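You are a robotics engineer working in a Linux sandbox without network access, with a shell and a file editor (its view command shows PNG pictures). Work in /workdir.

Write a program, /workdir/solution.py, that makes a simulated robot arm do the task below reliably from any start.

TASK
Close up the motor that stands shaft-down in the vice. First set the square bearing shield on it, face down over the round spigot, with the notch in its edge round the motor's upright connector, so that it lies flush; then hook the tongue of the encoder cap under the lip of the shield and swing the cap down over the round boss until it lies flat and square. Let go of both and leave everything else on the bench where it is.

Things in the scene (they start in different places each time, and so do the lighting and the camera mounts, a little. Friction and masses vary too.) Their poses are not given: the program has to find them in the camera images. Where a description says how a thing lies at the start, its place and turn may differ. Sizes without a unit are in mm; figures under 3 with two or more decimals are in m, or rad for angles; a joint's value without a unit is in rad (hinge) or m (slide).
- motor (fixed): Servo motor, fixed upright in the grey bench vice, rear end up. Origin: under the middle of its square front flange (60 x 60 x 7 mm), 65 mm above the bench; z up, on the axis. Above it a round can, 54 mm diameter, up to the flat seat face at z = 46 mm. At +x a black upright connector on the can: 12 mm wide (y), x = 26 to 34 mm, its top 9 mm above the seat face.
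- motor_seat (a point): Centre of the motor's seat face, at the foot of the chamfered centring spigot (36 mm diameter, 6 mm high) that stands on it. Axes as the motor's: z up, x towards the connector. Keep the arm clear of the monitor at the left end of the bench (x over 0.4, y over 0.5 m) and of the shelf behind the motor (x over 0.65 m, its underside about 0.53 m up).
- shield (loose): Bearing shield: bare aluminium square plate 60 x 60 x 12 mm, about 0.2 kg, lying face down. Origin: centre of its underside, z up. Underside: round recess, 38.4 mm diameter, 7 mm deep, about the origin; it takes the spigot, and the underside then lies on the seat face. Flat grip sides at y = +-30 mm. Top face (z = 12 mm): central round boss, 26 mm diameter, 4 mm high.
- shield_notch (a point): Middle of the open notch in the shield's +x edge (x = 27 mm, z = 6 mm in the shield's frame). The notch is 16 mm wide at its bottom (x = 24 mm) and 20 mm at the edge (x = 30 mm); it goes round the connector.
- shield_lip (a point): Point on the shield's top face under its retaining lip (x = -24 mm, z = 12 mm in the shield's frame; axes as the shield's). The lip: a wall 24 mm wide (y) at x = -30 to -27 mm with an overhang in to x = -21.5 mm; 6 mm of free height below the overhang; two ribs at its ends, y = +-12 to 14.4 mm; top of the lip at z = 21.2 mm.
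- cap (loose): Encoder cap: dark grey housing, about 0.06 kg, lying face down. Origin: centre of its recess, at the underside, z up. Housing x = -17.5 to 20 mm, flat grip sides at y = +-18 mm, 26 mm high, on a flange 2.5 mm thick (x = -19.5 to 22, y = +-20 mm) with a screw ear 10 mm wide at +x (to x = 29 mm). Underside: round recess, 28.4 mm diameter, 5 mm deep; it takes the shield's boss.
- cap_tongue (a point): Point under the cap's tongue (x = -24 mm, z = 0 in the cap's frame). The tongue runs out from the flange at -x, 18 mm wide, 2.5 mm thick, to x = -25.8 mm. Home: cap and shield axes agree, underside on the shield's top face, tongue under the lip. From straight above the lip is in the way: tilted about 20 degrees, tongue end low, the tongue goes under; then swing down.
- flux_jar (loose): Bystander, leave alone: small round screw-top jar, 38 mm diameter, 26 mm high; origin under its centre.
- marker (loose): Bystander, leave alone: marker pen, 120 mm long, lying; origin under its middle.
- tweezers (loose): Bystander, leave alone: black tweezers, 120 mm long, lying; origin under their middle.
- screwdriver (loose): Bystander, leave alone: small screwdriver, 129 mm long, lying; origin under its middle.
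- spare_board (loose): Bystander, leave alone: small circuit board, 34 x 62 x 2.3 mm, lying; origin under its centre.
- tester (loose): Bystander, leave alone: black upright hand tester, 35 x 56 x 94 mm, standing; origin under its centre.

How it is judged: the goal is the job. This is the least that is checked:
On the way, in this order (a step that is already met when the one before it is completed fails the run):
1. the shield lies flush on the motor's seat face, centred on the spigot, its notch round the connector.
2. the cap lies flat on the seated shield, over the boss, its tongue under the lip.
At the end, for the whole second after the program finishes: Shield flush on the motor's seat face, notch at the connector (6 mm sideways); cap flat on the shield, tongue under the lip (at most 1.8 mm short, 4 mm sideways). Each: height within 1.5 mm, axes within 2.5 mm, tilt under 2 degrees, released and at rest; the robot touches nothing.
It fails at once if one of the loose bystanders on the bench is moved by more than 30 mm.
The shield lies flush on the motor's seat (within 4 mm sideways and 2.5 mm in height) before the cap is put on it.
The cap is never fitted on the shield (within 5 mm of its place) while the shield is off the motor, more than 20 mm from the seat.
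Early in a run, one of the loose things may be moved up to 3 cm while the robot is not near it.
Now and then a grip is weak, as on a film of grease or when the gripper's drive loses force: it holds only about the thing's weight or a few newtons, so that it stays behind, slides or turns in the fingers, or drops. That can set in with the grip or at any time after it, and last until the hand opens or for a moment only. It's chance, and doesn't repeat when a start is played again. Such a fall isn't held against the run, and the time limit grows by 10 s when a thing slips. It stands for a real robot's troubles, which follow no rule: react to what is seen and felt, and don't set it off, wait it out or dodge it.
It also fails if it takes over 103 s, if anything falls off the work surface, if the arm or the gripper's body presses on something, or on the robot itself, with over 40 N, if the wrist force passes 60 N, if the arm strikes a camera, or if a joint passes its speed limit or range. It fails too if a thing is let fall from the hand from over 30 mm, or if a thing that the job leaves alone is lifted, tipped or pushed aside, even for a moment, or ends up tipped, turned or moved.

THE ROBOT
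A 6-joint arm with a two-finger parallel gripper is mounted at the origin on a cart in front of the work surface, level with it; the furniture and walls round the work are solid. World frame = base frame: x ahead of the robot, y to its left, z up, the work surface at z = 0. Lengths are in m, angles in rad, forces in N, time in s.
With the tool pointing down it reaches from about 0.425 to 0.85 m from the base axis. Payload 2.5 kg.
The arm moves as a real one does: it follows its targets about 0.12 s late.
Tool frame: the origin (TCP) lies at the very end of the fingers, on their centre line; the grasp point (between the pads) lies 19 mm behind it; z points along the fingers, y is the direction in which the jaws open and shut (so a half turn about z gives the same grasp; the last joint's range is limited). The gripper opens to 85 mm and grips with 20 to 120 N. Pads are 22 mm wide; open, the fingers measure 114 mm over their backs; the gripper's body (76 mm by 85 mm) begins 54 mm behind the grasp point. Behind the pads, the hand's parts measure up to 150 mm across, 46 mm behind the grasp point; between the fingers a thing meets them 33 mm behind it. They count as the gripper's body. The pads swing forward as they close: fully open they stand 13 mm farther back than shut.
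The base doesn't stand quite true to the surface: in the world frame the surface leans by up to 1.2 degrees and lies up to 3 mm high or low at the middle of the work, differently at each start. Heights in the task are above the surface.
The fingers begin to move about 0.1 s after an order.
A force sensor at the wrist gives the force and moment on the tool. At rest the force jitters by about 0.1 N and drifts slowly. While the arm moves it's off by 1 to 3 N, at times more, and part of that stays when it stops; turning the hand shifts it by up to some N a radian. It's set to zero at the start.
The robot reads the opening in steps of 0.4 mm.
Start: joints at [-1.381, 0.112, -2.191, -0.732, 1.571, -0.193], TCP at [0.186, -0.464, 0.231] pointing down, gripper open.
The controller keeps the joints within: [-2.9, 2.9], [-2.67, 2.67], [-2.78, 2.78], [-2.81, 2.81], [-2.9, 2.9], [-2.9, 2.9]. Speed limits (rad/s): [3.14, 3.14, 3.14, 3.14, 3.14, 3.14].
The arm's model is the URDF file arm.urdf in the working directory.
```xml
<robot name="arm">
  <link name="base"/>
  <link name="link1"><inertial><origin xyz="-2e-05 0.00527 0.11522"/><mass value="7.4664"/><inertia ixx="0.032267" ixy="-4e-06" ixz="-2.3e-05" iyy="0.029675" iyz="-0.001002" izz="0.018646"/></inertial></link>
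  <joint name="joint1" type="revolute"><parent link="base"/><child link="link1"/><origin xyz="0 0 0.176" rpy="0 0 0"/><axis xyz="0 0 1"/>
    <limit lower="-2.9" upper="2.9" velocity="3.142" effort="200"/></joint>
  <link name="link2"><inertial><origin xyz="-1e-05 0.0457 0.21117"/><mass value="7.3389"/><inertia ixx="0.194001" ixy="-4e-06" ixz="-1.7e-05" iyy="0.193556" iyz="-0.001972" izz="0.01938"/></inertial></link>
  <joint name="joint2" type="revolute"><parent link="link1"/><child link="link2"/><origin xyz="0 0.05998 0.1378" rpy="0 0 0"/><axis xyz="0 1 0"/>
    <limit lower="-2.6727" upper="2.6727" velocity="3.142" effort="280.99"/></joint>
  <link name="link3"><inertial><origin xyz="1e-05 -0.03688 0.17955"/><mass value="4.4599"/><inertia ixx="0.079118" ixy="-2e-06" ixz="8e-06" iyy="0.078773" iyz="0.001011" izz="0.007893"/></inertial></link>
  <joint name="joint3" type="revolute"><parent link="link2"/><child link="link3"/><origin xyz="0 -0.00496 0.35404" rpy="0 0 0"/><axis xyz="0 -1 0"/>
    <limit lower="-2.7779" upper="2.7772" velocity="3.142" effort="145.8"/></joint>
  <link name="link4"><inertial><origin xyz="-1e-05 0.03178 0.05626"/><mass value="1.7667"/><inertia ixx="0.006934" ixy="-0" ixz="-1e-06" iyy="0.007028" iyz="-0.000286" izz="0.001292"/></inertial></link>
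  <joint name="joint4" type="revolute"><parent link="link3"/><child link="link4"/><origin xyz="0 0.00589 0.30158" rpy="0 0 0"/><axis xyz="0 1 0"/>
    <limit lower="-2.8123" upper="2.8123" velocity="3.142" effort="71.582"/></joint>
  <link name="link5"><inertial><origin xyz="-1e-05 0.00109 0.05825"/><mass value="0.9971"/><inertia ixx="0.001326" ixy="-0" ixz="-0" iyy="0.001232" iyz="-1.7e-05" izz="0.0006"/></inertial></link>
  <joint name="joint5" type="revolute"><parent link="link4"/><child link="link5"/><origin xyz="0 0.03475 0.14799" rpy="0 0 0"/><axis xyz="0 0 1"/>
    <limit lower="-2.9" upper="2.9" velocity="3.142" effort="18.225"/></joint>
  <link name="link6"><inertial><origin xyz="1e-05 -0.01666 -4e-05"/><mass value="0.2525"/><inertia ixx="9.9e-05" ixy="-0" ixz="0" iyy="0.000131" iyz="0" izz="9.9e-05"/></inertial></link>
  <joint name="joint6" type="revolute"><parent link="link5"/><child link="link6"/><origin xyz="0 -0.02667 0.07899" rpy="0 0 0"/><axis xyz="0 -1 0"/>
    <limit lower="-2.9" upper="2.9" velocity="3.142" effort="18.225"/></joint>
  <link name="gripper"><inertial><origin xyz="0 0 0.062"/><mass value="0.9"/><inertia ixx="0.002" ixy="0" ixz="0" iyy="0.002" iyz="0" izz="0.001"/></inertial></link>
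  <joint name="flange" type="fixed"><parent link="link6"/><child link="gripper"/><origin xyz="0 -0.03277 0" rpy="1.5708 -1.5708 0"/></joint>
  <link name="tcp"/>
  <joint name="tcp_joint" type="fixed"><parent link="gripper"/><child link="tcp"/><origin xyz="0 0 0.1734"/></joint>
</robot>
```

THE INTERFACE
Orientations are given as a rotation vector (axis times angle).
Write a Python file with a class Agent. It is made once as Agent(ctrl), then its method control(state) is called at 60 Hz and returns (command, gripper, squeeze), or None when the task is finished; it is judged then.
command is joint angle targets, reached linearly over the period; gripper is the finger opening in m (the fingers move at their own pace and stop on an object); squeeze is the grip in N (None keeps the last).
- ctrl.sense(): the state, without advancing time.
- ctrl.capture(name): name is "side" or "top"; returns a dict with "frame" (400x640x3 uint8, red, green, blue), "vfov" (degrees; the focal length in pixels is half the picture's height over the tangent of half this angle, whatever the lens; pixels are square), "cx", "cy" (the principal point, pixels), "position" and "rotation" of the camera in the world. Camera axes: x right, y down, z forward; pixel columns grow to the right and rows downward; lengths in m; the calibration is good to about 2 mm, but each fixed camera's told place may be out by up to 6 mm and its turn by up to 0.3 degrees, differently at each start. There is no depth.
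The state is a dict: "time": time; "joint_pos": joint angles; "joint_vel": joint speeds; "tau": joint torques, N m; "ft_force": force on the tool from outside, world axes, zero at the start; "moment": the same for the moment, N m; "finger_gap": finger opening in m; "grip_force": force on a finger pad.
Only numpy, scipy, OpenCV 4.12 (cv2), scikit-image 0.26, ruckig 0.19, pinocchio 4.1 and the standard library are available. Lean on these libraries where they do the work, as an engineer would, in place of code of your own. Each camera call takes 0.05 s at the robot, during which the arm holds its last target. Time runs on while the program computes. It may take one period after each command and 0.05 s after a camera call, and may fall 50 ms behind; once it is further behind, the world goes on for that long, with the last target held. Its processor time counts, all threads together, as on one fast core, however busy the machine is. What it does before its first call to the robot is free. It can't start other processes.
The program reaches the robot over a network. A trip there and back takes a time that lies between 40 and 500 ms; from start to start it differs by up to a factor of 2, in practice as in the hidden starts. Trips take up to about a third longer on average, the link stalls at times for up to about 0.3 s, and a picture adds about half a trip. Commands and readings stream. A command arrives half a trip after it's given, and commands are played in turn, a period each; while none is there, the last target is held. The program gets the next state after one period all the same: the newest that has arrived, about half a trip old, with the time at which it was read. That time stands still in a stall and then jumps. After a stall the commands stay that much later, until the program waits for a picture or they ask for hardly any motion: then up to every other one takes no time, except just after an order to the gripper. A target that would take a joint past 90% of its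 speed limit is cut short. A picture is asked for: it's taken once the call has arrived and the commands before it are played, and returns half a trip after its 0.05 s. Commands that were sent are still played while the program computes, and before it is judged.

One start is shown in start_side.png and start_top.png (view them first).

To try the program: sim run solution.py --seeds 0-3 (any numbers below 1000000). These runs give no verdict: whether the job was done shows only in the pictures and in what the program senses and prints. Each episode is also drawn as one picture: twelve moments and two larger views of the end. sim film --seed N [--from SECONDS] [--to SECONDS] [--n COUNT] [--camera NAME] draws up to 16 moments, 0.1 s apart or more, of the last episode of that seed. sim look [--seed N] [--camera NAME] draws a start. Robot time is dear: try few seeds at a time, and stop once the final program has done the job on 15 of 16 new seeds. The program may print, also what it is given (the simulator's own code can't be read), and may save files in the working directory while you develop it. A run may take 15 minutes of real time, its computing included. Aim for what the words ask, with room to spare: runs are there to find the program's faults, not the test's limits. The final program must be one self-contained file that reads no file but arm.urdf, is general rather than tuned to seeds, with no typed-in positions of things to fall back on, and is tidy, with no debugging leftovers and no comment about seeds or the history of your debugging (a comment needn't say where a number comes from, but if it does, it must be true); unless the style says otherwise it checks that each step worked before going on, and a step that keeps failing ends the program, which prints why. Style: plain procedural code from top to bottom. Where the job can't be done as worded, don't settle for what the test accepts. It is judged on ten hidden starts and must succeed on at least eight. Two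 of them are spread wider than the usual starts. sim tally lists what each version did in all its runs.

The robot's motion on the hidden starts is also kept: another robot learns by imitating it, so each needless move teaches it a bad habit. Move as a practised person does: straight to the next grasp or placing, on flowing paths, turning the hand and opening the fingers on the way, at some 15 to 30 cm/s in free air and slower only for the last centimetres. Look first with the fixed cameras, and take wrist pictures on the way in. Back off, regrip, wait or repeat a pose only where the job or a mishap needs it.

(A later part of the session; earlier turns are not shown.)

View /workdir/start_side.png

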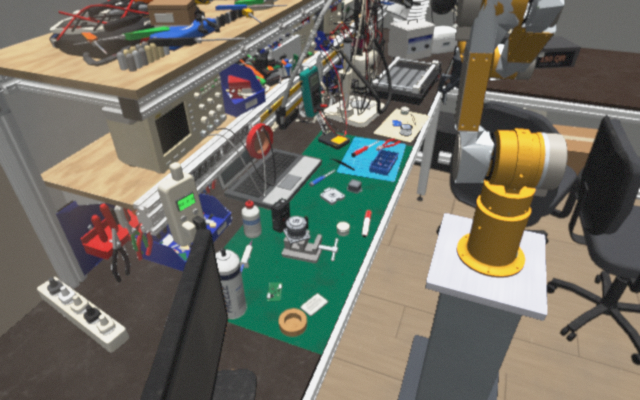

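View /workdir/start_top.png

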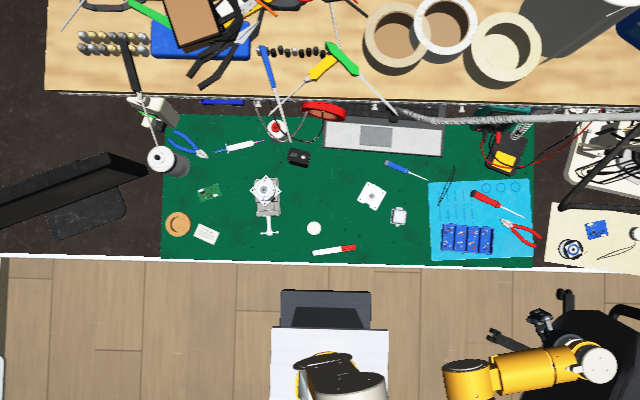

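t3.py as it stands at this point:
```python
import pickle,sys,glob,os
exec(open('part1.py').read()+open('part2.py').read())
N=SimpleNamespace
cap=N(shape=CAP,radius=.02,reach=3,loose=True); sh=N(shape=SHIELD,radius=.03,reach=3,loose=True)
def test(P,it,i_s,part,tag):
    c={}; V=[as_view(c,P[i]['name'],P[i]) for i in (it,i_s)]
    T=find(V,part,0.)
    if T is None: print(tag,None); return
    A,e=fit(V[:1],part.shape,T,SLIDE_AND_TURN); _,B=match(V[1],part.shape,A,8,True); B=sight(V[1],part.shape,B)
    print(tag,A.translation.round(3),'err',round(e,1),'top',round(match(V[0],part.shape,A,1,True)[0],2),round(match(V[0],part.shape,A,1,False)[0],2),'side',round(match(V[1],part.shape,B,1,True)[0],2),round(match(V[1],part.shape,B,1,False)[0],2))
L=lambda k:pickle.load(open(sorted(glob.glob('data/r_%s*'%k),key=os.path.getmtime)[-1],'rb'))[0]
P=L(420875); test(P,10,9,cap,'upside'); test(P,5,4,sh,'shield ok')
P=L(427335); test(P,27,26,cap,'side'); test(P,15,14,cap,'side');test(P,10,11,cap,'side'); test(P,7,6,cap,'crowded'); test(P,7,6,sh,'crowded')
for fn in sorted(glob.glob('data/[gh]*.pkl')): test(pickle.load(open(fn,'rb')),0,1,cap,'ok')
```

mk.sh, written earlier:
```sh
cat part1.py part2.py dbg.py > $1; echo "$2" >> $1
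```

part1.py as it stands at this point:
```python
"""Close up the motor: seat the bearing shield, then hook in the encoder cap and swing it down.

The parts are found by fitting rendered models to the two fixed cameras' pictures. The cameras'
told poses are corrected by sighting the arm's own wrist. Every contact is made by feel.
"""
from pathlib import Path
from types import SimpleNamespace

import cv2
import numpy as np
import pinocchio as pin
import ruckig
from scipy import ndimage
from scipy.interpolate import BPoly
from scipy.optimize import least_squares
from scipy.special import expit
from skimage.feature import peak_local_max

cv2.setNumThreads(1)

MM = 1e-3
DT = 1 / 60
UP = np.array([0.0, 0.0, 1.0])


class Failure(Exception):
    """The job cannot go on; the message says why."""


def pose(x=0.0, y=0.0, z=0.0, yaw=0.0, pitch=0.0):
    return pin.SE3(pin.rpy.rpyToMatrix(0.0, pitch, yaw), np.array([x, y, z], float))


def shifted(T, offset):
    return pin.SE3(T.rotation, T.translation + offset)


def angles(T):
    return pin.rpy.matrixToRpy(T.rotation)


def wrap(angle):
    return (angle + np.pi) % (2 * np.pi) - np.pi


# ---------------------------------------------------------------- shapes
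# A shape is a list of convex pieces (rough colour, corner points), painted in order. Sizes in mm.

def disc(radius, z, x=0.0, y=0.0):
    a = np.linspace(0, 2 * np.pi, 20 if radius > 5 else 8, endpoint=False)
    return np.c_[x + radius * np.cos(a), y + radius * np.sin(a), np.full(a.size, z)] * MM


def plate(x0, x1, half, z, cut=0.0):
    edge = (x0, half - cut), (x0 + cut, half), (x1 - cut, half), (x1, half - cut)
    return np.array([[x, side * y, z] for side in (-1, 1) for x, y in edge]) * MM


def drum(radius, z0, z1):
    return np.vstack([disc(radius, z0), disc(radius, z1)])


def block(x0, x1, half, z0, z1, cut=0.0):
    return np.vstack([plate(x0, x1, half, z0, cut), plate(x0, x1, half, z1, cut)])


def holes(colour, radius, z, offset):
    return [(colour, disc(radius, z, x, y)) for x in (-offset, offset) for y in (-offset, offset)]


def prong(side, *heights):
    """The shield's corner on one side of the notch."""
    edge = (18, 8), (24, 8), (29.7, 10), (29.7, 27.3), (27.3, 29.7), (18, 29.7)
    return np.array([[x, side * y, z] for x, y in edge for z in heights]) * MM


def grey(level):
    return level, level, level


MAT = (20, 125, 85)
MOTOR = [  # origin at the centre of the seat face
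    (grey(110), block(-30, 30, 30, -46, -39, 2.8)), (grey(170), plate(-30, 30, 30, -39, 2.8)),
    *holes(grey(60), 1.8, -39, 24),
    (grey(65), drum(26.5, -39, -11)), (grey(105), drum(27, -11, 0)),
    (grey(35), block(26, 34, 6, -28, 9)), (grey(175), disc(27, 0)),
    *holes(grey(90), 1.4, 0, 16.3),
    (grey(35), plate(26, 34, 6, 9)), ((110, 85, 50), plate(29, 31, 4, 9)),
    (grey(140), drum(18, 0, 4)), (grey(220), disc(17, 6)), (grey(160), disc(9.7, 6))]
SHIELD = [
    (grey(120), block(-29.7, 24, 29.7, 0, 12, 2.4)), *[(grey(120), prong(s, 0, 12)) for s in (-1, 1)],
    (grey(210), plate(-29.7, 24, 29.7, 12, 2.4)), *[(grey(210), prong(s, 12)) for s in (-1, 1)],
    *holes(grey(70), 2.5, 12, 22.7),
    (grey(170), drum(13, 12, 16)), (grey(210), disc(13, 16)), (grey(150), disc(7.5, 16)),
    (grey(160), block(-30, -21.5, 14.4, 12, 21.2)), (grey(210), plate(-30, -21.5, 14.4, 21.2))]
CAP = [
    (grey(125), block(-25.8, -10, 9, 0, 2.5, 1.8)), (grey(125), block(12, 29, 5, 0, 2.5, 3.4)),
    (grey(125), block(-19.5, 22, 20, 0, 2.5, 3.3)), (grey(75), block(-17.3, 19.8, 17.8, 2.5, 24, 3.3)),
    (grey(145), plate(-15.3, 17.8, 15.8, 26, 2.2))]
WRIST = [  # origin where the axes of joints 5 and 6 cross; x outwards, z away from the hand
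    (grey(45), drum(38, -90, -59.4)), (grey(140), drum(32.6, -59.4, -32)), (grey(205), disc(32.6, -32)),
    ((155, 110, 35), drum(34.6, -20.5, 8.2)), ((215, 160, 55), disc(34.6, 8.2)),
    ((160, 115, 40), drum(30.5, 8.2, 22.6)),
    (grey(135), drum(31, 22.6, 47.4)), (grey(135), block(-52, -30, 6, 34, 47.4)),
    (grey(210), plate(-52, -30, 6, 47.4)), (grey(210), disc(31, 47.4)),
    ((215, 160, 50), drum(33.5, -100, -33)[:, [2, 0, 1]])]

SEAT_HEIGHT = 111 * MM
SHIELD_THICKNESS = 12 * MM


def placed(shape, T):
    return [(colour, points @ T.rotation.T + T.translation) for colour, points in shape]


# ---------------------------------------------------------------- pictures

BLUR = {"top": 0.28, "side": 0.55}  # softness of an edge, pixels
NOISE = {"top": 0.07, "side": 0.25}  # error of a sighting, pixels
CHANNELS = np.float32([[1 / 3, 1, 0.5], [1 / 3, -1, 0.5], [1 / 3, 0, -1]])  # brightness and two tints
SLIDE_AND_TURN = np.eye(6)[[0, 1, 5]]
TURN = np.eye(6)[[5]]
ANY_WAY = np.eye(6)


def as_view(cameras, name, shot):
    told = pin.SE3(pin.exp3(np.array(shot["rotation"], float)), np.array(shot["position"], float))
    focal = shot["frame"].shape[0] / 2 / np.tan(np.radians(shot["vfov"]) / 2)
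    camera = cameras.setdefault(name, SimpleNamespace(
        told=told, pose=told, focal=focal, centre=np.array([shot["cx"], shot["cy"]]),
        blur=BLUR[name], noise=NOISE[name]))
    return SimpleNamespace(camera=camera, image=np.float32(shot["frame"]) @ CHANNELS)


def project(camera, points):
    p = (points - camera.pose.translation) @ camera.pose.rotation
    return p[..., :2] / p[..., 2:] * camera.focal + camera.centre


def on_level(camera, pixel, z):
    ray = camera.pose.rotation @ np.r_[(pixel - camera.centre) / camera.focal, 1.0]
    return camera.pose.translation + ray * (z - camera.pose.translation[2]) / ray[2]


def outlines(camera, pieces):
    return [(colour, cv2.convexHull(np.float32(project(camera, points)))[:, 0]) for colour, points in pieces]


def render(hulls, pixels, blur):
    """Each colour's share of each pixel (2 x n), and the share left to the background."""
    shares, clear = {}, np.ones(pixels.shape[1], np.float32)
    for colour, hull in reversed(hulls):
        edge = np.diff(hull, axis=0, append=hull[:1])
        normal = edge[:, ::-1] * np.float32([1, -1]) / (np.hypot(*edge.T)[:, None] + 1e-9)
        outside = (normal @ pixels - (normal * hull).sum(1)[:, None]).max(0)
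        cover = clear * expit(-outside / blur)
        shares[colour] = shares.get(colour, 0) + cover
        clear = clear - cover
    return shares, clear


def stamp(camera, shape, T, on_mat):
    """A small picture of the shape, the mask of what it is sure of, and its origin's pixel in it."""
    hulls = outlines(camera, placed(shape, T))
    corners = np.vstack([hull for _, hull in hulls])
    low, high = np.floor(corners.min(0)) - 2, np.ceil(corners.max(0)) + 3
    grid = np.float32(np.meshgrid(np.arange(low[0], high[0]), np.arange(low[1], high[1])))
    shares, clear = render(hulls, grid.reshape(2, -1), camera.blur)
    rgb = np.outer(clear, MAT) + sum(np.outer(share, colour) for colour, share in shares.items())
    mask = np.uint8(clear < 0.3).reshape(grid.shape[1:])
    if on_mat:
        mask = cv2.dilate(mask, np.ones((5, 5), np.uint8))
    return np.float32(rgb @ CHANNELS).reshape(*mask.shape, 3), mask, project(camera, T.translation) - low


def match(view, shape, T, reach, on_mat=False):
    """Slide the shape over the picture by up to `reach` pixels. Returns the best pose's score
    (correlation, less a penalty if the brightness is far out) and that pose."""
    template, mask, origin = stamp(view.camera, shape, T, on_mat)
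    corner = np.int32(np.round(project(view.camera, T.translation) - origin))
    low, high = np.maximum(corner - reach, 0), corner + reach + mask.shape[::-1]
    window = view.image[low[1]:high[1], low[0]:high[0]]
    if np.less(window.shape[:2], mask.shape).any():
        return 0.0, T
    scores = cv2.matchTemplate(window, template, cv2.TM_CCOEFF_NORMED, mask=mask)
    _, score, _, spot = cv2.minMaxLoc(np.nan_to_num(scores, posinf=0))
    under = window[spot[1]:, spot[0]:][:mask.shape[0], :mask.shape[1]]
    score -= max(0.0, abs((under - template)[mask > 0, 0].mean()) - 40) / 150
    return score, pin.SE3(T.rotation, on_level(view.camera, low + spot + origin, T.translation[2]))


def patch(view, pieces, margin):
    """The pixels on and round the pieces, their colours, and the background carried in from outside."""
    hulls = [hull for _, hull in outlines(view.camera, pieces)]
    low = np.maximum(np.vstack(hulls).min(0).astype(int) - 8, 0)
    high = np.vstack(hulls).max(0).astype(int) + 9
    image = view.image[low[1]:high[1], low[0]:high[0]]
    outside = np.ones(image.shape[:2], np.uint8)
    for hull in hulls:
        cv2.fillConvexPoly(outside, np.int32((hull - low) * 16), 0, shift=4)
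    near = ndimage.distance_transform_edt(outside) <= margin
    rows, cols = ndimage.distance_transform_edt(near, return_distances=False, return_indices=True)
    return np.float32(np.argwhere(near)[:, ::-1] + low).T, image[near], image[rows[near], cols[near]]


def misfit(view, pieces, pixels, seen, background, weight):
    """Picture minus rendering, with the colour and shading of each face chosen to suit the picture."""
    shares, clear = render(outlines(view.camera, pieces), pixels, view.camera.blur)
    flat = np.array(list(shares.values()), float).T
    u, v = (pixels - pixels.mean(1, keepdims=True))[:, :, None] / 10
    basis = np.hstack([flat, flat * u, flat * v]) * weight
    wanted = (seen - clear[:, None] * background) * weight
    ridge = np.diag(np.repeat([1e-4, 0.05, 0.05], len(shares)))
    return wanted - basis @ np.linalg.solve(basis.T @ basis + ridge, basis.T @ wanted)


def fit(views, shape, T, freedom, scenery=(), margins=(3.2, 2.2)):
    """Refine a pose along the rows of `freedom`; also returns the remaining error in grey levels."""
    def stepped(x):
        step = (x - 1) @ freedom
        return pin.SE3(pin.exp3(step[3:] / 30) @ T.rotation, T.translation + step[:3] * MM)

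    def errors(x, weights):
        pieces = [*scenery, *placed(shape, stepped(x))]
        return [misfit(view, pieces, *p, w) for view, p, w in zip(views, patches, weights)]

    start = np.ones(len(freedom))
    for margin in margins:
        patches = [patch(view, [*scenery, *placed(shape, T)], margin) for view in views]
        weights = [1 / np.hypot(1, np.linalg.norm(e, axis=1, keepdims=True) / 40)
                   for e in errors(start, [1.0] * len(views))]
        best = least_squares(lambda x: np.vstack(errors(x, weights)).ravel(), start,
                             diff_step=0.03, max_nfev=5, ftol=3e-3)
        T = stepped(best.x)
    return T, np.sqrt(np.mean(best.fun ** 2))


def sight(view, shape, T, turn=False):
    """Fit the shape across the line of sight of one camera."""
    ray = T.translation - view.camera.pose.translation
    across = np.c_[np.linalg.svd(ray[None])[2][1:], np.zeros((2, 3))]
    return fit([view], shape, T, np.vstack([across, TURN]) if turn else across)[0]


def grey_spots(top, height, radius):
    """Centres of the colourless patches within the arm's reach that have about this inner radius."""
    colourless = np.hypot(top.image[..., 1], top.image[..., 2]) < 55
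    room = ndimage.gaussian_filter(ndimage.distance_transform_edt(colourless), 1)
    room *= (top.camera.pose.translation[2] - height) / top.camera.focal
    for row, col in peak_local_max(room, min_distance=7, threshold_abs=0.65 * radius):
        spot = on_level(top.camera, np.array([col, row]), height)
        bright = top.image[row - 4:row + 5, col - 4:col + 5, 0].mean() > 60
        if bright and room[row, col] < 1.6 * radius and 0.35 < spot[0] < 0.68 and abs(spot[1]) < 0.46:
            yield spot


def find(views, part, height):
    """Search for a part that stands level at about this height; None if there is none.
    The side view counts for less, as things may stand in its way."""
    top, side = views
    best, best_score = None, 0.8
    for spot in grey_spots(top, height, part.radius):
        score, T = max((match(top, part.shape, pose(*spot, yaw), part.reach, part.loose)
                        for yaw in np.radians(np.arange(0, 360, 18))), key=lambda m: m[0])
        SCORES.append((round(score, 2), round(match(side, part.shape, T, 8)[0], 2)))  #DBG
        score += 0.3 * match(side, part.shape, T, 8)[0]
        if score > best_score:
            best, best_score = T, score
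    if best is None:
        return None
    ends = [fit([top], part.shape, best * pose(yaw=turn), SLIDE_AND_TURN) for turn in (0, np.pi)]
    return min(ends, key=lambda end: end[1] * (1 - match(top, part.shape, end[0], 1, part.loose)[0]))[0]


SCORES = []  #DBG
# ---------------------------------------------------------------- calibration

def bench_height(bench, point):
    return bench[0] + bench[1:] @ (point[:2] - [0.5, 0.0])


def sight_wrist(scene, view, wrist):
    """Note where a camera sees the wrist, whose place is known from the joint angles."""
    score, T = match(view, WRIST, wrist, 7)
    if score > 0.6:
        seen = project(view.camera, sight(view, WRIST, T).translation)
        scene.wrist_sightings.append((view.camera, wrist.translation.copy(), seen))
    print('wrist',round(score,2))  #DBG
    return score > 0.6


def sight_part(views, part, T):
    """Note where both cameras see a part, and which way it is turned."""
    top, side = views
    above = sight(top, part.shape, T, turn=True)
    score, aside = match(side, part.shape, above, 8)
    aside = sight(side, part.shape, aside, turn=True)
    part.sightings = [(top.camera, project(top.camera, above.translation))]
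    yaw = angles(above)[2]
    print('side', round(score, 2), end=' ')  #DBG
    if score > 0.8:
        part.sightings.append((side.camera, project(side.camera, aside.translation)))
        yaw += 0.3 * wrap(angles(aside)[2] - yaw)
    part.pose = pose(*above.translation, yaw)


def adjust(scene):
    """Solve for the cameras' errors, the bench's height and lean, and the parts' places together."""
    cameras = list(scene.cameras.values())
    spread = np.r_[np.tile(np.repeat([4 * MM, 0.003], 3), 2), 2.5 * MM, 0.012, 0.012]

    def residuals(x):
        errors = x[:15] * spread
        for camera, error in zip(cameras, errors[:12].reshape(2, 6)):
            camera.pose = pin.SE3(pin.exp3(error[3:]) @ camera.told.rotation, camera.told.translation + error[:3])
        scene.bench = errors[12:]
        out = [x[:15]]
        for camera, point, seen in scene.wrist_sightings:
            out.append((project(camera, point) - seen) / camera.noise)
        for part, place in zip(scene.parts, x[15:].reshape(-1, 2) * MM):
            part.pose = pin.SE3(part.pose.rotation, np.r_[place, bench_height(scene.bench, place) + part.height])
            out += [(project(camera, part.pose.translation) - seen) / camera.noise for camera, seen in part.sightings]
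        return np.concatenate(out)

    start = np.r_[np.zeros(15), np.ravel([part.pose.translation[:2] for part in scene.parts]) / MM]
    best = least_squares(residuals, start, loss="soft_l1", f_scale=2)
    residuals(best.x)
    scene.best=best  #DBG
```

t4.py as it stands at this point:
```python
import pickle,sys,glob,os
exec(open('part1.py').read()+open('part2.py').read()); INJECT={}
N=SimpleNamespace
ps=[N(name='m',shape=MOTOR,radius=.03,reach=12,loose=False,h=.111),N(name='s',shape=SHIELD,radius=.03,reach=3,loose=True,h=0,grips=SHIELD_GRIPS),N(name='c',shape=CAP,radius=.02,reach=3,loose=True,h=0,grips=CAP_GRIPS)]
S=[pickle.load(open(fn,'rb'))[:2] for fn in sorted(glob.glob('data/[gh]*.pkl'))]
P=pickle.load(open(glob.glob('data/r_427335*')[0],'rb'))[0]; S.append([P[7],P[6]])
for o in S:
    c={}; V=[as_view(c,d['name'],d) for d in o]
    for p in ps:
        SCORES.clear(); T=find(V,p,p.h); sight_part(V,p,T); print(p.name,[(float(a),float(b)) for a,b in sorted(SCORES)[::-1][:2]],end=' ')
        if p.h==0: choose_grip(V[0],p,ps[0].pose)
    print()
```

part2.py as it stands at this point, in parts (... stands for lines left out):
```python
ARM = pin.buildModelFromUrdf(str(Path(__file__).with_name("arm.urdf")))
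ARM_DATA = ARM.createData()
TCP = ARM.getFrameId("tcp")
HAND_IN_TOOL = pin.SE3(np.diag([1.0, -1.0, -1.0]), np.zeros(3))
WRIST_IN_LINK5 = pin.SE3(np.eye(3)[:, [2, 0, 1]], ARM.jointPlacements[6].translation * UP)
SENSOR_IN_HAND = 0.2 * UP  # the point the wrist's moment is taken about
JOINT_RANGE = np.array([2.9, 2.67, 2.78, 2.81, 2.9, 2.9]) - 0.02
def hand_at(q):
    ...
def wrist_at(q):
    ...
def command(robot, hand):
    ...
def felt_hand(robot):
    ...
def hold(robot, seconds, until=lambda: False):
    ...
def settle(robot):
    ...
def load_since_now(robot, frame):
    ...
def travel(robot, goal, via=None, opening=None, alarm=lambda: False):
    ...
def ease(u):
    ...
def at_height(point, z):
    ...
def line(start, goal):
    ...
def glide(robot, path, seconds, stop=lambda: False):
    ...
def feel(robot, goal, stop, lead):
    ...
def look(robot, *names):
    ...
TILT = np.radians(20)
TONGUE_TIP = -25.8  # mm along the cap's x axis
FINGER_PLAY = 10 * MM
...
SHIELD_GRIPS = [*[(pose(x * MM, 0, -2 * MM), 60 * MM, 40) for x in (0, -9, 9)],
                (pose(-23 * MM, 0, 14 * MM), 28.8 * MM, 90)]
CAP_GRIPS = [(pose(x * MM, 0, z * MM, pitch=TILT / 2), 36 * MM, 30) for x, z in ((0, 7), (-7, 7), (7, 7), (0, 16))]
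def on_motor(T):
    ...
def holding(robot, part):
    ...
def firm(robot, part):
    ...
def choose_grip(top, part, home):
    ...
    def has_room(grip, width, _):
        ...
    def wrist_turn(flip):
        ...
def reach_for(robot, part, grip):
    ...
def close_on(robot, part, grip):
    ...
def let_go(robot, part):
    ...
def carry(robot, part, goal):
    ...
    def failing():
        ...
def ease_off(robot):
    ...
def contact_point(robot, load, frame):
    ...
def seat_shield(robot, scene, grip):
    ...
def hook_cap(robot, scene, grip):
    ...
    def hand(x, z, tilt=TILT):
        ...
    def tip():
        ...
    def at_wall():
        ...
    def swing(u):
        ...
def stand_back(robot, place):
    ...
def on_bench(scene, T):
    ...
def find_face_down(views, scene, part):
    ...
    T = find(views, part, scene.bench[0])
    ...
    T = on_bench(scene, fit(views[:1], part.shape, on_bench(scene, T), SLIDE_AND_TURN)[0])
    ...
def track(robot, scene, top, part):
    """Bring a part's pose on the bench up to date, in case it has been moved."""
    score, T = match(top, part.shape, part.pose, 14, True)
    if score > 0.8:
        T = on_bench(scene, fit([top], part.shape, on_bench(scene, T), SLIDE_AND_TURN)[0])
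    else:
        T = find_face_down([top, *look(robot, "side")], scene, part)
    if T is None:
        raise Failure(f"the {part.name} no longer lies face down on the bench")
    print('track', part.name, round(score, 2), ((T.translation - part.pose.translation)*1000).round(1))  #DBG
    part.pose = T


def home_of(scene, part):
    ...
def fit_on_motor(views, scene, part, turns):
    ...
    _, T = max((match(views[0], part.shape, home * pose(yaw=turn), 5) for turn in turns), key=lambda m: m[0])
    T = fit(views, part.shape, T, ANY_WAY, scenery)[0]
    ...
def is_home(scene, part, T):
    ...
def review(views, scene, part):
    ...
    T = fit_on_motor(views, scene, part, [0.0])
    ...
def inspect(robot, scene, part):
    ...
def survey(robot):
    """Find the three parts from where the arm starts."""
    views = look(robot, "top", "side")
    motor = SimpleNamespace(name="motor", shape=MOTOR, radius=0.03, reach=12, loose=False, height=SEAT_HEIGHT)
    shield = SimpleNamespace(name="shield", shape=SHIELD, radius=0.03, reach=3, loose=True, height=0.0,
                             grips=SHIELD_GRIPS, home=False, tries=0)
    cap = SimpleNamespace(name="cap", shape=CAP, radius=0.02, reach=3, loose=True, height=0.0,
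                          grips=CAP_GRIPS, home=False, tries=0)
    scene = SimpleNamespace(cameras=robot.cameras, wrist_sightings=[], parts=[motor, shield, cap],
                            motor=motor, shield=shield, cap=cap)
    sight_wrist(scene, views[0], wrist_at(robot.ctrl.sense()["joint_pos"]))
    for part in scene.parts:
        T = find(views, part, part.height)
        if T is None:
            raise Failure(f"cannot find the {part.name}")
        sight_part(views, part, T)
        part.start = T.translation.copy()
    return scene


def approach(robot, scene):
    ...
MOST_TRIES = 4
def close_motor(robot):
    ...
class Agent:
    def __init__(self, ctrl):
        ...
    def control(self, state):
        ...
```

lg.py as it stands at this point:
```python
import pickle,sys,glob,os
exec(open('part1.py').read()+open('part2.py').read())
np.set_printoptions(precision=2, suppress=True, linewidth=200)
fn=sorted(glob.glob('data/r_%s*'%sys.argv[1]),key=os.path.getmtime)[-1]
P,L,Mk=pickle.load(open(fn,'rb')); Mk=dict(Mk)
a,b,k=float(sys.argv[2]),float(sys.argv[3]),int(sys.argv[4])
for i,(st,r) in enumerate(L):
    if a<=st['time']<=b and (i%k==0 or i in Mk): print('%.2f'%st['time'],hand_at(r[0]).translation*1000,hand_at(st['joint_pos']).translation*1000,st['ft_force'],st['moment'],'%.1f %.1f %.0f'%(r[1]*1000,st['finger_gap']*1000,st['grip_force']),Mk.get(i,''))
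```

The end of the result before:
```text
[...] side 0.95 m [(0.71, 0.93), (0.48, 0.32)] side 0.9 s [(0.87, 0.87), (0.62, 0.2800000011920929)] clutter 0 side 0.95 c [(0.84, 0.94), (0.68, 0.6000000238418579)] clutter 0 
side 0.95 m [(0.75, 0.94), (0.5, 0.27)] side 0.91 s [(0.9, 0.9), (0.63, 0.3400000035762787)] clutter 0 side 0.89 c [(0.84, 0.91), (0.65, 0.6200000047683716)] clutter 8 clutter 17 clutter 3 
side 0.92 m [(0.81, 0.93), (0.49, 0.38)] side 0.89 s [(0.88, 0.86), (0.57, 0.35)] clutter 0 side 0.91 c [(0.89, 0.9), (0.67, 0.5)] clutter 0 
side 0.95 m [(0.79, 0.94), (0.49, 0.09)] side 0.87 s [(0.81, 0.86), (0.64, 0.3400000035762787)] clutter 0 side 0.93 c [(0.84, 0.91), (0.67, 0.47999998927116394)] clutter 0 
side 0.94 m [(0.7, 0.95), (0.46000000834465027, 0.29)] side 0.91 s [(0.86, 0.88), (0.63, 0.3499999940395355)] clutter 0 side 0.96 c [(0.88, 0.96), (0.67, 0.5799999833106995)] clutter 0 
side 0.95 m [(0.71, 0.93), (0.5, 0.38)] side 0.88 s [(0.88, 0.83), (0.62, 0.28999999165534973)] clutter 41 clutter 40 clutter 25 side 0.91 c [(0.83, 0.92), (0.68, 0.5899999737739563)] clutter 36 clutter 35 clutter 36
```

```bash
cd /workdir; python3 - <<'E'
def rep(a,b):
    global s
    assert a in s,a
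    s=s.replace(a,b)
def cut(a,b,new):
    global s
    i=s.index(a); j=s.index(b,i); s=s[:i]+new+s[j:]
s=open('part1.py').read()
cut('def match(','def patch','''def match(view, shape, T, reach, on_mat=False):
    """Slide the shape over the picture by up to `reach` pixels: the best correlation and its pose.
    On the mat only the outline against the green is compared, which the lighting doesn't alter."""
    template, mask, origin = stamp(view.camera, shape, T, on_mat)
    corner = np.int32(np.round(project(view.camera, T.translation) - origin))
    low, high = np.maximum(corner - reach, 0), np.maximum(corner + reach + mask.shape[::-1], 0)
    window = view.image[low[1]:high[1], low[0]:high[0]]
    if np.less(window.shape[:2], mask.shape).any():
        return 0.0, T
    if on_mat:
        window, template = window[..., 1], template[..., 1]
    scores = cv2.matchTemplate(window, template, cv2.TM_CCOEFF_NORMED, mask=mask)
    _, score, _, spot = cv2.minMaxLoc(np.nan_to_num(scores, posinf=0))
    return score, pin.SE3(T.rotation, on_level(view.camera, low + spot + origin, T.translation[2]))


''')
open('part1.py','w').write(s)
E
sed -i 's/sorted(SCORES)\[::-1\]\[:2\]\],end/sorted(SCORES)[::-1][:3]],round(np.degrees(angles(T)[2])),round(match(V[0],p.shape,T,1,p.loose)[0],2),end/' t4.py; OMP_NUM_THREADS=1 python3 t4.py | sed 's/clutter//g'; OMP_NUM_THREADS=1 python3 t3.py | head -7
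```

```text
side 0.94 m [(0.86, 0.93), (0.52, 0.21), (0.34, 0.62)] -146 0.89 side 0.88 s [(0.95, 0.86), (0.64, 0.44), (0.57, 0.11)] -122 0.99  0 side 0.96 c [(0.97, 0.93), (0.75, 0.61), (0.75, 0.22)] -125 0.99  0 
side 0.91 m [(0.84, 0.91), (0.47, 0.19)] 180 0.89 side 0.81 s [(0.95, 0.82), (0.62, 0.44)] -164 0.99  0 side 0.85 c [(0.92, 0.84), (0.76, 0.58), (0.76, 0.24)] -118 0.99  0 
side 0.95 m [(0.73, 0.95), (0.49, 0.27), (0.35, 0.75)] -159 0.83 side 0.91 s [(0.92, 0.87), (0.65, 0.44), (0.63, 0.05)] -158 0.99  0 side 0.9 c [(0.95, 0.93), (0.76, 0.18), (0.74, 0.52)] -166 0.99  0 
side 0.93 m [(0.75, 0.92), (0.46, 0.47), (0.35, 0.76)] -137 0.91 side 0.88 s [(0.96, 0.86), (0.64, -0.0), (0.62, 0.43)] -178 0.98  0 side 0.9 c [(0.94, 0.91), (0.74, 0.6), (0.72, 0.68)] 173 0.99  0 
side 0.95 m [(0.76, 0.95), (0.51, 0.27)] -175 0.88 side 0.9 s [(0.92, 0.89), (0.59, 0.39), (0.49, 0.09)] 165 0.98  0 side 0.94 c [(0.99, 0.94), (0.76, 0.19), (0.75, 0.49)] -163 0.99  0 
side 0.93 m [(0.82, 0.94), (0.48, 0.44), (0.31, 0.64)] -127 0.89 side 0.87 s [(0.99, 0.88), (0.58, 0.4)] -143 0.99  0 side 0.92 c [(0.92, 0.92), (0.75, 0.17), (0.74, 0.49)] 175 0.98  0 
side 0.86 m [(0.76, 0.87), (0.48, 0.31), (0.34, 0.76)] -180 0.84 side 0.83 s [(0.94, 0.84), (0.67, 0.1), (0.66, 0.52)] -141 0.99  0 side 0.85 c [(0.98, 0.88), (0.76, 0.16), (0.75, 0.54)] -145 0.99  0 
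side 0.95 m [(0.69, 0.93), (0.51, 0.34), (0.39, 0.68)] -170 0.85 side 0.91 s [(0.97, 0.9), (0.69, 0.0), (0.63, 0.39)] -147 0.99  0 side 0.97 c [(0.93, 0.94), (0.74, 0.65), (0.72, 0.66)] -173 0.99  0 
side 0.95 m [(0.68, 0.94), (0.53, 0.29), (0.36, 0.76)] -175 0.8 side 0.9 s [(0.94, 0.89), (0.66, 0.36), (0.5, 0.78)] -166 0.99  0 side 0.92 c [(0.93, 0.92), (0.74, 0.52), (0.73, 0.79)] -169 0.99  0 
side 0.92 m [(0.85, 0.93), (0.49, 0.22), (0.34, 0.74)] -143 0.88 side 0.88 s [(0.87, 0.83), (0.71, 0.02), (0.62, 0.41)] 169 0.98  0 side 0.9 c [(0.94, 0.93), (0.74, 0.75), (0.74, 0.67)] 176 0.99  0 
side 0.94 m [(0.81, 0.93), (0.49, 0.31), (0.36, 0.77)] -144 0.84 side 0.9 s [(0.92, 0.85), (0.55, 0.06), (0.53, 0.39)] -176 0.98  0 side 0.95 c [(0.95, 0.95), (0.72, 0.75), (0.69, 0.3)] -119 0.99  0 
side 0.95 m [(0.71, 0.93), (0.48, 0.32), (0.36, 0.69)] -122 0.85 side 0.9 s [(0.91, 0.87), (0.67, 0.04), (0.56, 0.35)] 168 0.99  0 side 0.95 c [(0.94, 0.94), (0.75, 0.34), (0.73, 0.73)] 174 0.99  0 
side 0.95 m [(0.75, 0.94), (0.55, 0.27), (0.39, 0.74)] -160 0.85 side 0.91 s [(0.94, 0.9), (0.64, 0.44), (0.56, 0.06)] 165 0.99  0 side 0.89 c [(0.94, 0.91), (0.73, 0.51), (0.72, 0.73)] 150 0.99  8  17  3 
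side 0.92 m [(0.81, 0.93), (0.49, 0.38), (0.32, 0.72)] -146 0.87 side 0.89 s [(0.9, 0.86), (0.59, 0.39), (0.54, 0.15)] -156 0.99  0 side 0.91 c [(0.93, 0.9), (0.74, 0.54), (0.72, 0.64)] 169 0.99  0 
side 0.95 m [(0.79, 0.94), (0.49, 0.09), (0.36, 0.6)] -177 0.88 side 0.87 s [(0.84, 0.86), (0.64, 0.4)] 172 0.98  0 side 0.93 c [(0.94, 0.91), (0.75, 0.57), (0.73, 0.65)] -156 0.99  0 
side 0.94 m [(0.7, 0.95), (0.52, 0.29), (0.37, 0.78)] -177 0.8 side 0.91 s [(0.9, 0.88), (0.62, 0.38)] -175 0.99  0 side 0.96 c [(0.95, 0.96), (0.74, 0.67), (0.73, 0.7)] -130 0.99  0 
side 0.95 m [(0.71, 0.93), (0.5, 0.38), (0.36, 0.69)] -122 0.85 side 0.88 s [(0.91, 0.83), (0.67, 0.03), (0.56, 0.35)] 168 0.99  41  40  25 side 0.91 c [(0.92, 0.92), (0.75, 0.33), (0.73, 0.7)] 171 0.99  36  35  36 
upside [0.571 0.066 0.   ] err 7.0 top 0.94 0.36 side 0.81 0.63
shield ok [0.533 0.069 0.   ] err 6.0 top 0.99 0.81 side 0.98 0.91
side [ 0.536 -0.068  0.   ] err 9.3 top 0.74 0.71 side 0.96 0.7
side [ 0.535 -0.076  0.   ] err 9.7 top 0.74 0.69 side 0.94 0.7
side [0.455 0.084 0.   ] err 8.2 top 0.74 0.69 side 0.88 0.72
crowded [ 0.521 -0.071  0.   ] err 6.3 top 0.99 0.92 side 0.77 0.93
crowded [ 0.502 -0.13   0.   ] err 5.8 top 0.99 0.84 side 0.84 0.87
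```

```bash
cd /workdir; python3 - <<'E'
def rep(a,b):
    global s
    assert a in s,a
    s=s.replace(a,b)
def cut(a,b,new):
    global s
    i=s.index(a); j=s.index(b,i); s=s[:i]+new+s[j:]
s=open('part1.py').read()
cut('def find(','# ------','''def find(views, part, height):
    """Search for a part that stands level at about this height; None if there is none.
    The side view counts for little, as things may stand in its way."""
    top, side = views
    candidates = []
    for spot in grey_spots(top, height, part.radius):
        score, T = max((match(top, part.shape, pose(*spot, yaw), part.reach, part.loose)
                        for yaw in np.radians(np.arange(0, 360, 18))), key=itemgetter(0))
        candidates.append((score + 0.15 * match(side, part.shape, T, 8)[0], T))
    if not candidates:
        return None
    best, ends = max(candidates, key=itemgetter(0))[1], []
    for turn in (0, np.pi):
        T, error = fit([top], part.shape, best * pose(yaw=turn), SLIDE_AND_TURN)
        score = match(top, part.shape, T, 1, part.loose)[0]
        ends.append((error * (1 - score), score, T))
    _, score, T = min(ends, key=itemgetter(0))
    return T if score > part.least_score else None


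''')
rep("from pathlib","from operator import itemgetter\nfrom pathlib")
open('part1.py','w').write(s)
s=open('part2.py').read()
cut("    score, T = match(top, part.shape, part.pose, 14","        T = find_face_down([top","""    _, T = match(top, part.shape, part.pose, 14, True)
    T = on_bench(scene, fit([top], part.shape, on_bench(scene, T), SLIDE_AND_TURN)[0])
    score = match(top, part.shape, T, 1, True)[0]  #DBG
    if match(top, part.shape, T, 1, True)[0] < 0.95:
""")
cut('    motor = SimpleNamespace(name','    scene = SimpleNamespace','''    # radius: of the largest circle in the part's outline; reach: pixels searched round a grey spot
    motor = SimpleNamespace(name="motor", shape=MOTOR, height=SEAT_HEIGHT, radius=0.03, reach=12,
                            least_score=0.62, loose=False)
    loose = dict(height=0.0, reach=3, least_score=0.86, loose=True, home=False, tries=0)
    shield = SimpleNamespace(name="shield", shape=SHIELD, radius=0.03, grips=SHIELD_GRIPS, **loose)
    cap = SimpleNamespace(name="cap", shape=CAP, radius=0.02, grips=CAP_GRIPS, **loose)
''')
rep("key=lambda m: m[0]","key=itemgetter(0)")
open('part2.py','w').write(s)
E
sh mk.sh dev.py ""; sh mk.sh devB.py "INJECT={'shield last':1,'cap last':1}"; sim run dev.py --seeds 9; sim run devB.py --seeds 11-12
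```

```text
seed 9: ran (28.23 s, 2.66 s of it while the program computed)
  peaks (forces smoothed over 0.04 s; joint_speed as a share of its limit): {'wrist_N': 5.77, 'joint_speed': 0.16}
  printed:
    wrist 0.87
    side 0.95 side 0.9 side 0.95 wrist 0.85
    wrist 0.87
    3.78 adjusted [array([487.9, 257.9, 108.7]), array([ 510.5, -151.8,    1. ]), array([513. , -71.8,   0.4])] [-0.     0.002 -0.008] 2.1
    track shield 0.99 [-13.4  19.8  -0.2]
    clutter 38 clutter 37 clutter 31 6.98 shield SLACK 87.69783139228821 0.02052
    check shield [0.41 0.07] [7.2 1.6 1.6] [-2.   4.5 -0.3]
    clutter 36 clutter 31 clutter 31 12.76 shield SLACK 87.43641570210457 0.02052
    check shield [0.41 0.07] [7.1 1.6 1.5] [-2.   4.5 -0.3]
    clutter 33 clutter 27 clutter 29 18.31 shield SLACK 87.73614138364792 0.02052
    check shield [0.41 0.08] [7.2 1.7 1.6] [-1.7  4.2 -0.3]
    clutter 30 clutter 22 clutter 28 23.88 shield SLACK 87.69831642508507 0.02052
    check shield [0.41 0.08] [7.2 1.7 1.5] [-1.8  4.2 -0.3]
    Stopped: the shield did not go on in 4 tries
    /workdir/data/r_427335_19778.pkl
seed 9 drawn, picture: /workdir/pics/film_31_9.png
1 run
seed 11: ran (39.78 s, 3.55 s of it while the program computed)
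  peaks (forces smoothed over 0.04 s; joint_speed as a share of its limit): {'wrist_N': 26.2, 'joint_speed': 0.42}
  printed:
    wrist 0.89
    side 0.86 side 0.83 side 0.85 wrist 0.84
    wrist 0.92
    4.32 adjusted [array([464.6, 153.9, 108. ]), array([ 488.8, -163.2,   -1. ]), array([572.4, -53.7,  -1.3])] [-0.002  0.004 -0.006] 1.4
    track shield 0.99 [  5.6 -20.9   0.1]
    clutter 0 7.66 shield SLACK 88.12914535403252 0.020880000000000003
    check shield [0.34 0.29] [ 2.2  2.4 -0.1] [-0.8 -2.8 -0.8]
    clutter 0 12.51 shield gripped [-0.569  0.081  0.631] 46 0.05868
    15.32 shield carried True 46 0.05868
    17.82 shield landed True [-0.476 -0.247  0.112] [ 3.559  0.057  6.936 -0.084 -0.706  0.013] [ -0.794 -13.831   0.   ]
    track cap 0.99 [-0.1 -0.  -0. ]
    clutter 0 check shield [0.87 0.71] [-0.2  0.   1.2] [ 0.4 -0.4 -0. ]
    hand-based [-0.667 -0.415  0.043]
    21.63 cap gripped [-0.075  0.112  0.085] 34 0.03492
    24.12 cap carried True 34 0.03492
    25.39 cap touched True -0.69 [0.355 0.622 2.076]
    27.21 cap wall False [-26.151  -0.077   0.083] [0.708 0.001 0.316]
    29.21 cap swung False [-27.011   0.371   1.187] [0.535 0.009 0.864]
    29.85 cap home [-26.421  -0.115  -0.176] [0.985 0.191 5.046]
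    check cap [0.57 0.61] [0.1 0.8 0.5] [ 1.1 -2.7 -1.7]
    check cap [0.57 0.61] [0.1 0.8 0.5] [ 1.1 -2.7 -1.7]
    check cap [0.56 0.61] [0.1 0.8 0.4] [ 1.3 -2.7 -1.7]
    check cap [0.56 0.61] [0.1 0.8 0.4] [ 1.3 -2.7 -1.7]
    check cap [0.57 0.62] [0.1 0.8 0.4] [ 1.2 -2.7 -1.7]
    check cap [0.57 0.62] [0.1 0.8 0.4] [ 1.2 -2.7 -1.7]
    Stopped: the cap is neither on the motor nor face down on the bench
    /workdir/data/r_400835_19878.pkl
seed 12: ran (33.96 s, 1.97 s of it while the program computed)
  peaks (forces smoothed over 0.04 s; joint_speed as a share of its limit): {'wrist_N': 23.79, 'joint_speed': 0.34}
  printed:
    wrist 0.86
    side 0.95 side 0.9 side 0.94 wrist 0.84
    wrist 0.87
    3.62 adjusted [array([542.1, 285.2, 109.4]), array([ 447.5, -183.8,    2. ]), array([ 506.4, -107.7,    1.5])] [ 0.001  0.001 -0.008] 1.8
    track shield 0.98 [20.1  8.8 -0.1]
    clutter 2 6.81 shield SLACK 88.10504034161568 0.0216
    check shield [0.28 0.41] [ 1.9 -1.1 -0.7] [-7.9 -3.9  0.6]
    clutter 3 clutter 8 clutter 0 11.92 shield gripped [-0.446 -0.395  0.656] 44 0.05868
    15.12 shield carried True 46 0.05868
    17.23 shield landed True [-0.009  0.352  0.778] [ 7.318  3.019  6.888  0.802 -1.462 -0.077] [ 9.844 29.501  0.   ]
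    track cap 0.99 [-0.  0. -0.]
    clutter 0 check shield [0.87 0.92] [-0.2 -1.1  0. ] [0.9 0.7 0.1]
    hand-based [-0.141  0.349  0.729]
    21.33 cap gripped [-0.133  0.14   0.105] 34 0.03492
    24.25 cap carried True 34 0.03492
    25.50 cap touched True -0.66 [0.513 0.095 2.06 ]
    27.27 cap wall False [-26.023  -0.032   0.009] [ 0.731 -0.108  0.243]
    29.26 cap swung False [-26.782   0.56    1.933] [-0.494 -0.038  0.134]
    29.89 cap home [-26.487  -0.203   0.156] [0.816 0.305 5.401]
    check cap [0.85 0.88] [-0.3 -0.6 -0.3] [ 1.4  1.1 -0.8]
    The shield and the cap are on the motor.
    /workdir/data/r_396673_19862.pkl
seed 11 drawn, picture: /workdir/pics/film_33_11.png
seed 12 drawn, picture: /workdir/pics/film_33_12.png
2 run
```

```bash
cd /workdir; cat > chk.py <<'E'
import pickle,sys,glob,os
exec(open('part1.py').read()+open('part2.py').read())
fn=sorted(glob.glob('data/r_%s*'%sys.argv[1]),key=os.path.getmtime)[-1]
P,L,Mk=pickle.load(open(fn,'rb')); c={}; V=[as_view(c,d['name'],d) for d in P]; print([(i,d['name'],round(d['st']['time'])) for i,d in enumerate(P)])
T=find(V[:2],SimpleNamespace(shape=MOTOR,radius=.03,reach=12,loose=False,least_score=.5),.111); ims=[]
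for i in map(int,sys.argv[2:]):
    d=P[i]; u,w=project(V[i].camera,T.translation+[0,0,.012]);k=8
    ims.append(cv2.warpAffine(d['frame'][...,::-1],np.array([[k,0,240-k*u],[0,k,240-k*w]]),(480,480),flags=cv2.INTER_CUBIC))
cv2.imwrite('t.png',np.hstack(ims))
E
python3 chk.py 400835 7 8 9 10
```

View /workdir/t.png

```text
[(0, 'top', 0), (1, 'side', 0), (2, 'side', 5), (3, 'top', 5), (4, 'side', 10), (5, 'top', 10), (6, 'top', 18), (7, 'top', 21), (8, 'side', 21), (9, 'side', 32), (10, 'top', 32), (11, 'side', 35), (12, 'top', 36), (13, 'side', 38), (14, 'top', 38)]
```

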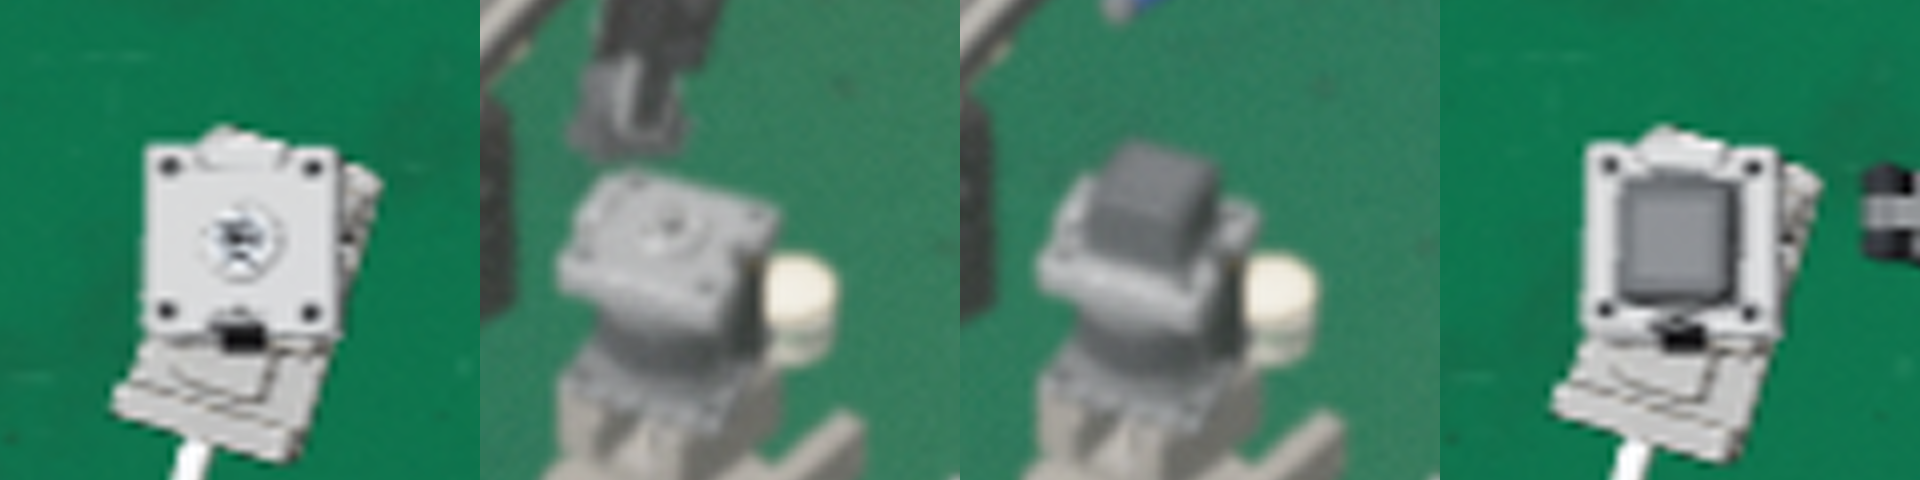

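```bash
cd /workdir; cat > replay.py <<'E'
import pickle,sys,glob,os,io,contextlib
exec(open(sys.argv[1]).read()+open('part2.py').read()); INJECT={}
np.set_printoptions(precision=2,suppress=True)
for fn in sorted(glob.glob('data/r_*'),key=os.path.getmtime)[int(sys.argv[2])::2]:
    P,L,Mk=pickle.load(open(fn,'rb')); it=iter(P)
    r=SimpleNamespace(cameras={},ctrl=SimpleNamespace(capture=lambda n:next(it),sense=lambda:P[1]['st']))
    b=io.StringIO()
    with contextlib.redirect_stdout(b):
        sc=survey(r); V=[as_view(r.cameras,d['name'],d) for d in P]
        for i in (2,3): sight_wrist(sc,V[i],wrist_at(P[3]['st']['joint_pos']))
        adjust(sc)
    print(fn[7:13],b.getvalue().replace('\n',' '))
    sc.shield.pose=sc.motor.pose*pose(-.0005)
    for i in (0,)+tuple(j for j in range(4,len(P)-1) if P[j]['i']==P[j+1]['i'] and P[j]['name']=='top')[:1]+(len(P)-2,):
        v=[V[i],V[i+1]][::1 if P[i]['name']=='top' else -1]
        print('   ',i,end=' '); fit_on_motor(v,sc,sc.cap if i==len(P)-2 else sc.shield,[0.])
        if 0<i<len(P)-2: print('    nocap',end=' '); fit_on_motor(v,sc,sc.cap,[0.])
E
python3 - <<'E'
s=open('part1.py').read()
a='''    rgb = np.outer(clear, MAT) + sum(np.outer(share, colour) for colour, share in shares.items())
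    mask = np.uint8(clear < 0.3).reshape(grid.shape[1:])
    if on_mat:
        mask = cv2.dilate(mask, np.ones((5, 5), np.uint8))
'''
b='''    rgb = sum(np.outer(share, colour) for colour, share in shares.items())
    mask = np.uint8(clear < 0.2).reshape(grid.shape[1:])
    if on_mat:
        rgb, mask = rgb + np.outer(clear, MAT), cv2.dilate(mask, np.ones((5, 5), np.uint8))
    else:
        rgb /= np.maximum(1 - clear, 0.5)[:, None]
'''
assert a in s
open('part1b.py','w').write(s.replace(a,b))
E
export OMP_NUM_THREADS=1; python3 replay.py part1.py 1 > a.txt & python3 replay.py part1b.py 1 > b.txt; wait; paste <(cut -c1-90 a.txt) <(cut -c1-90 b.txt) | column -t -s$'\t'
```

```text
bash: column: command not found
```

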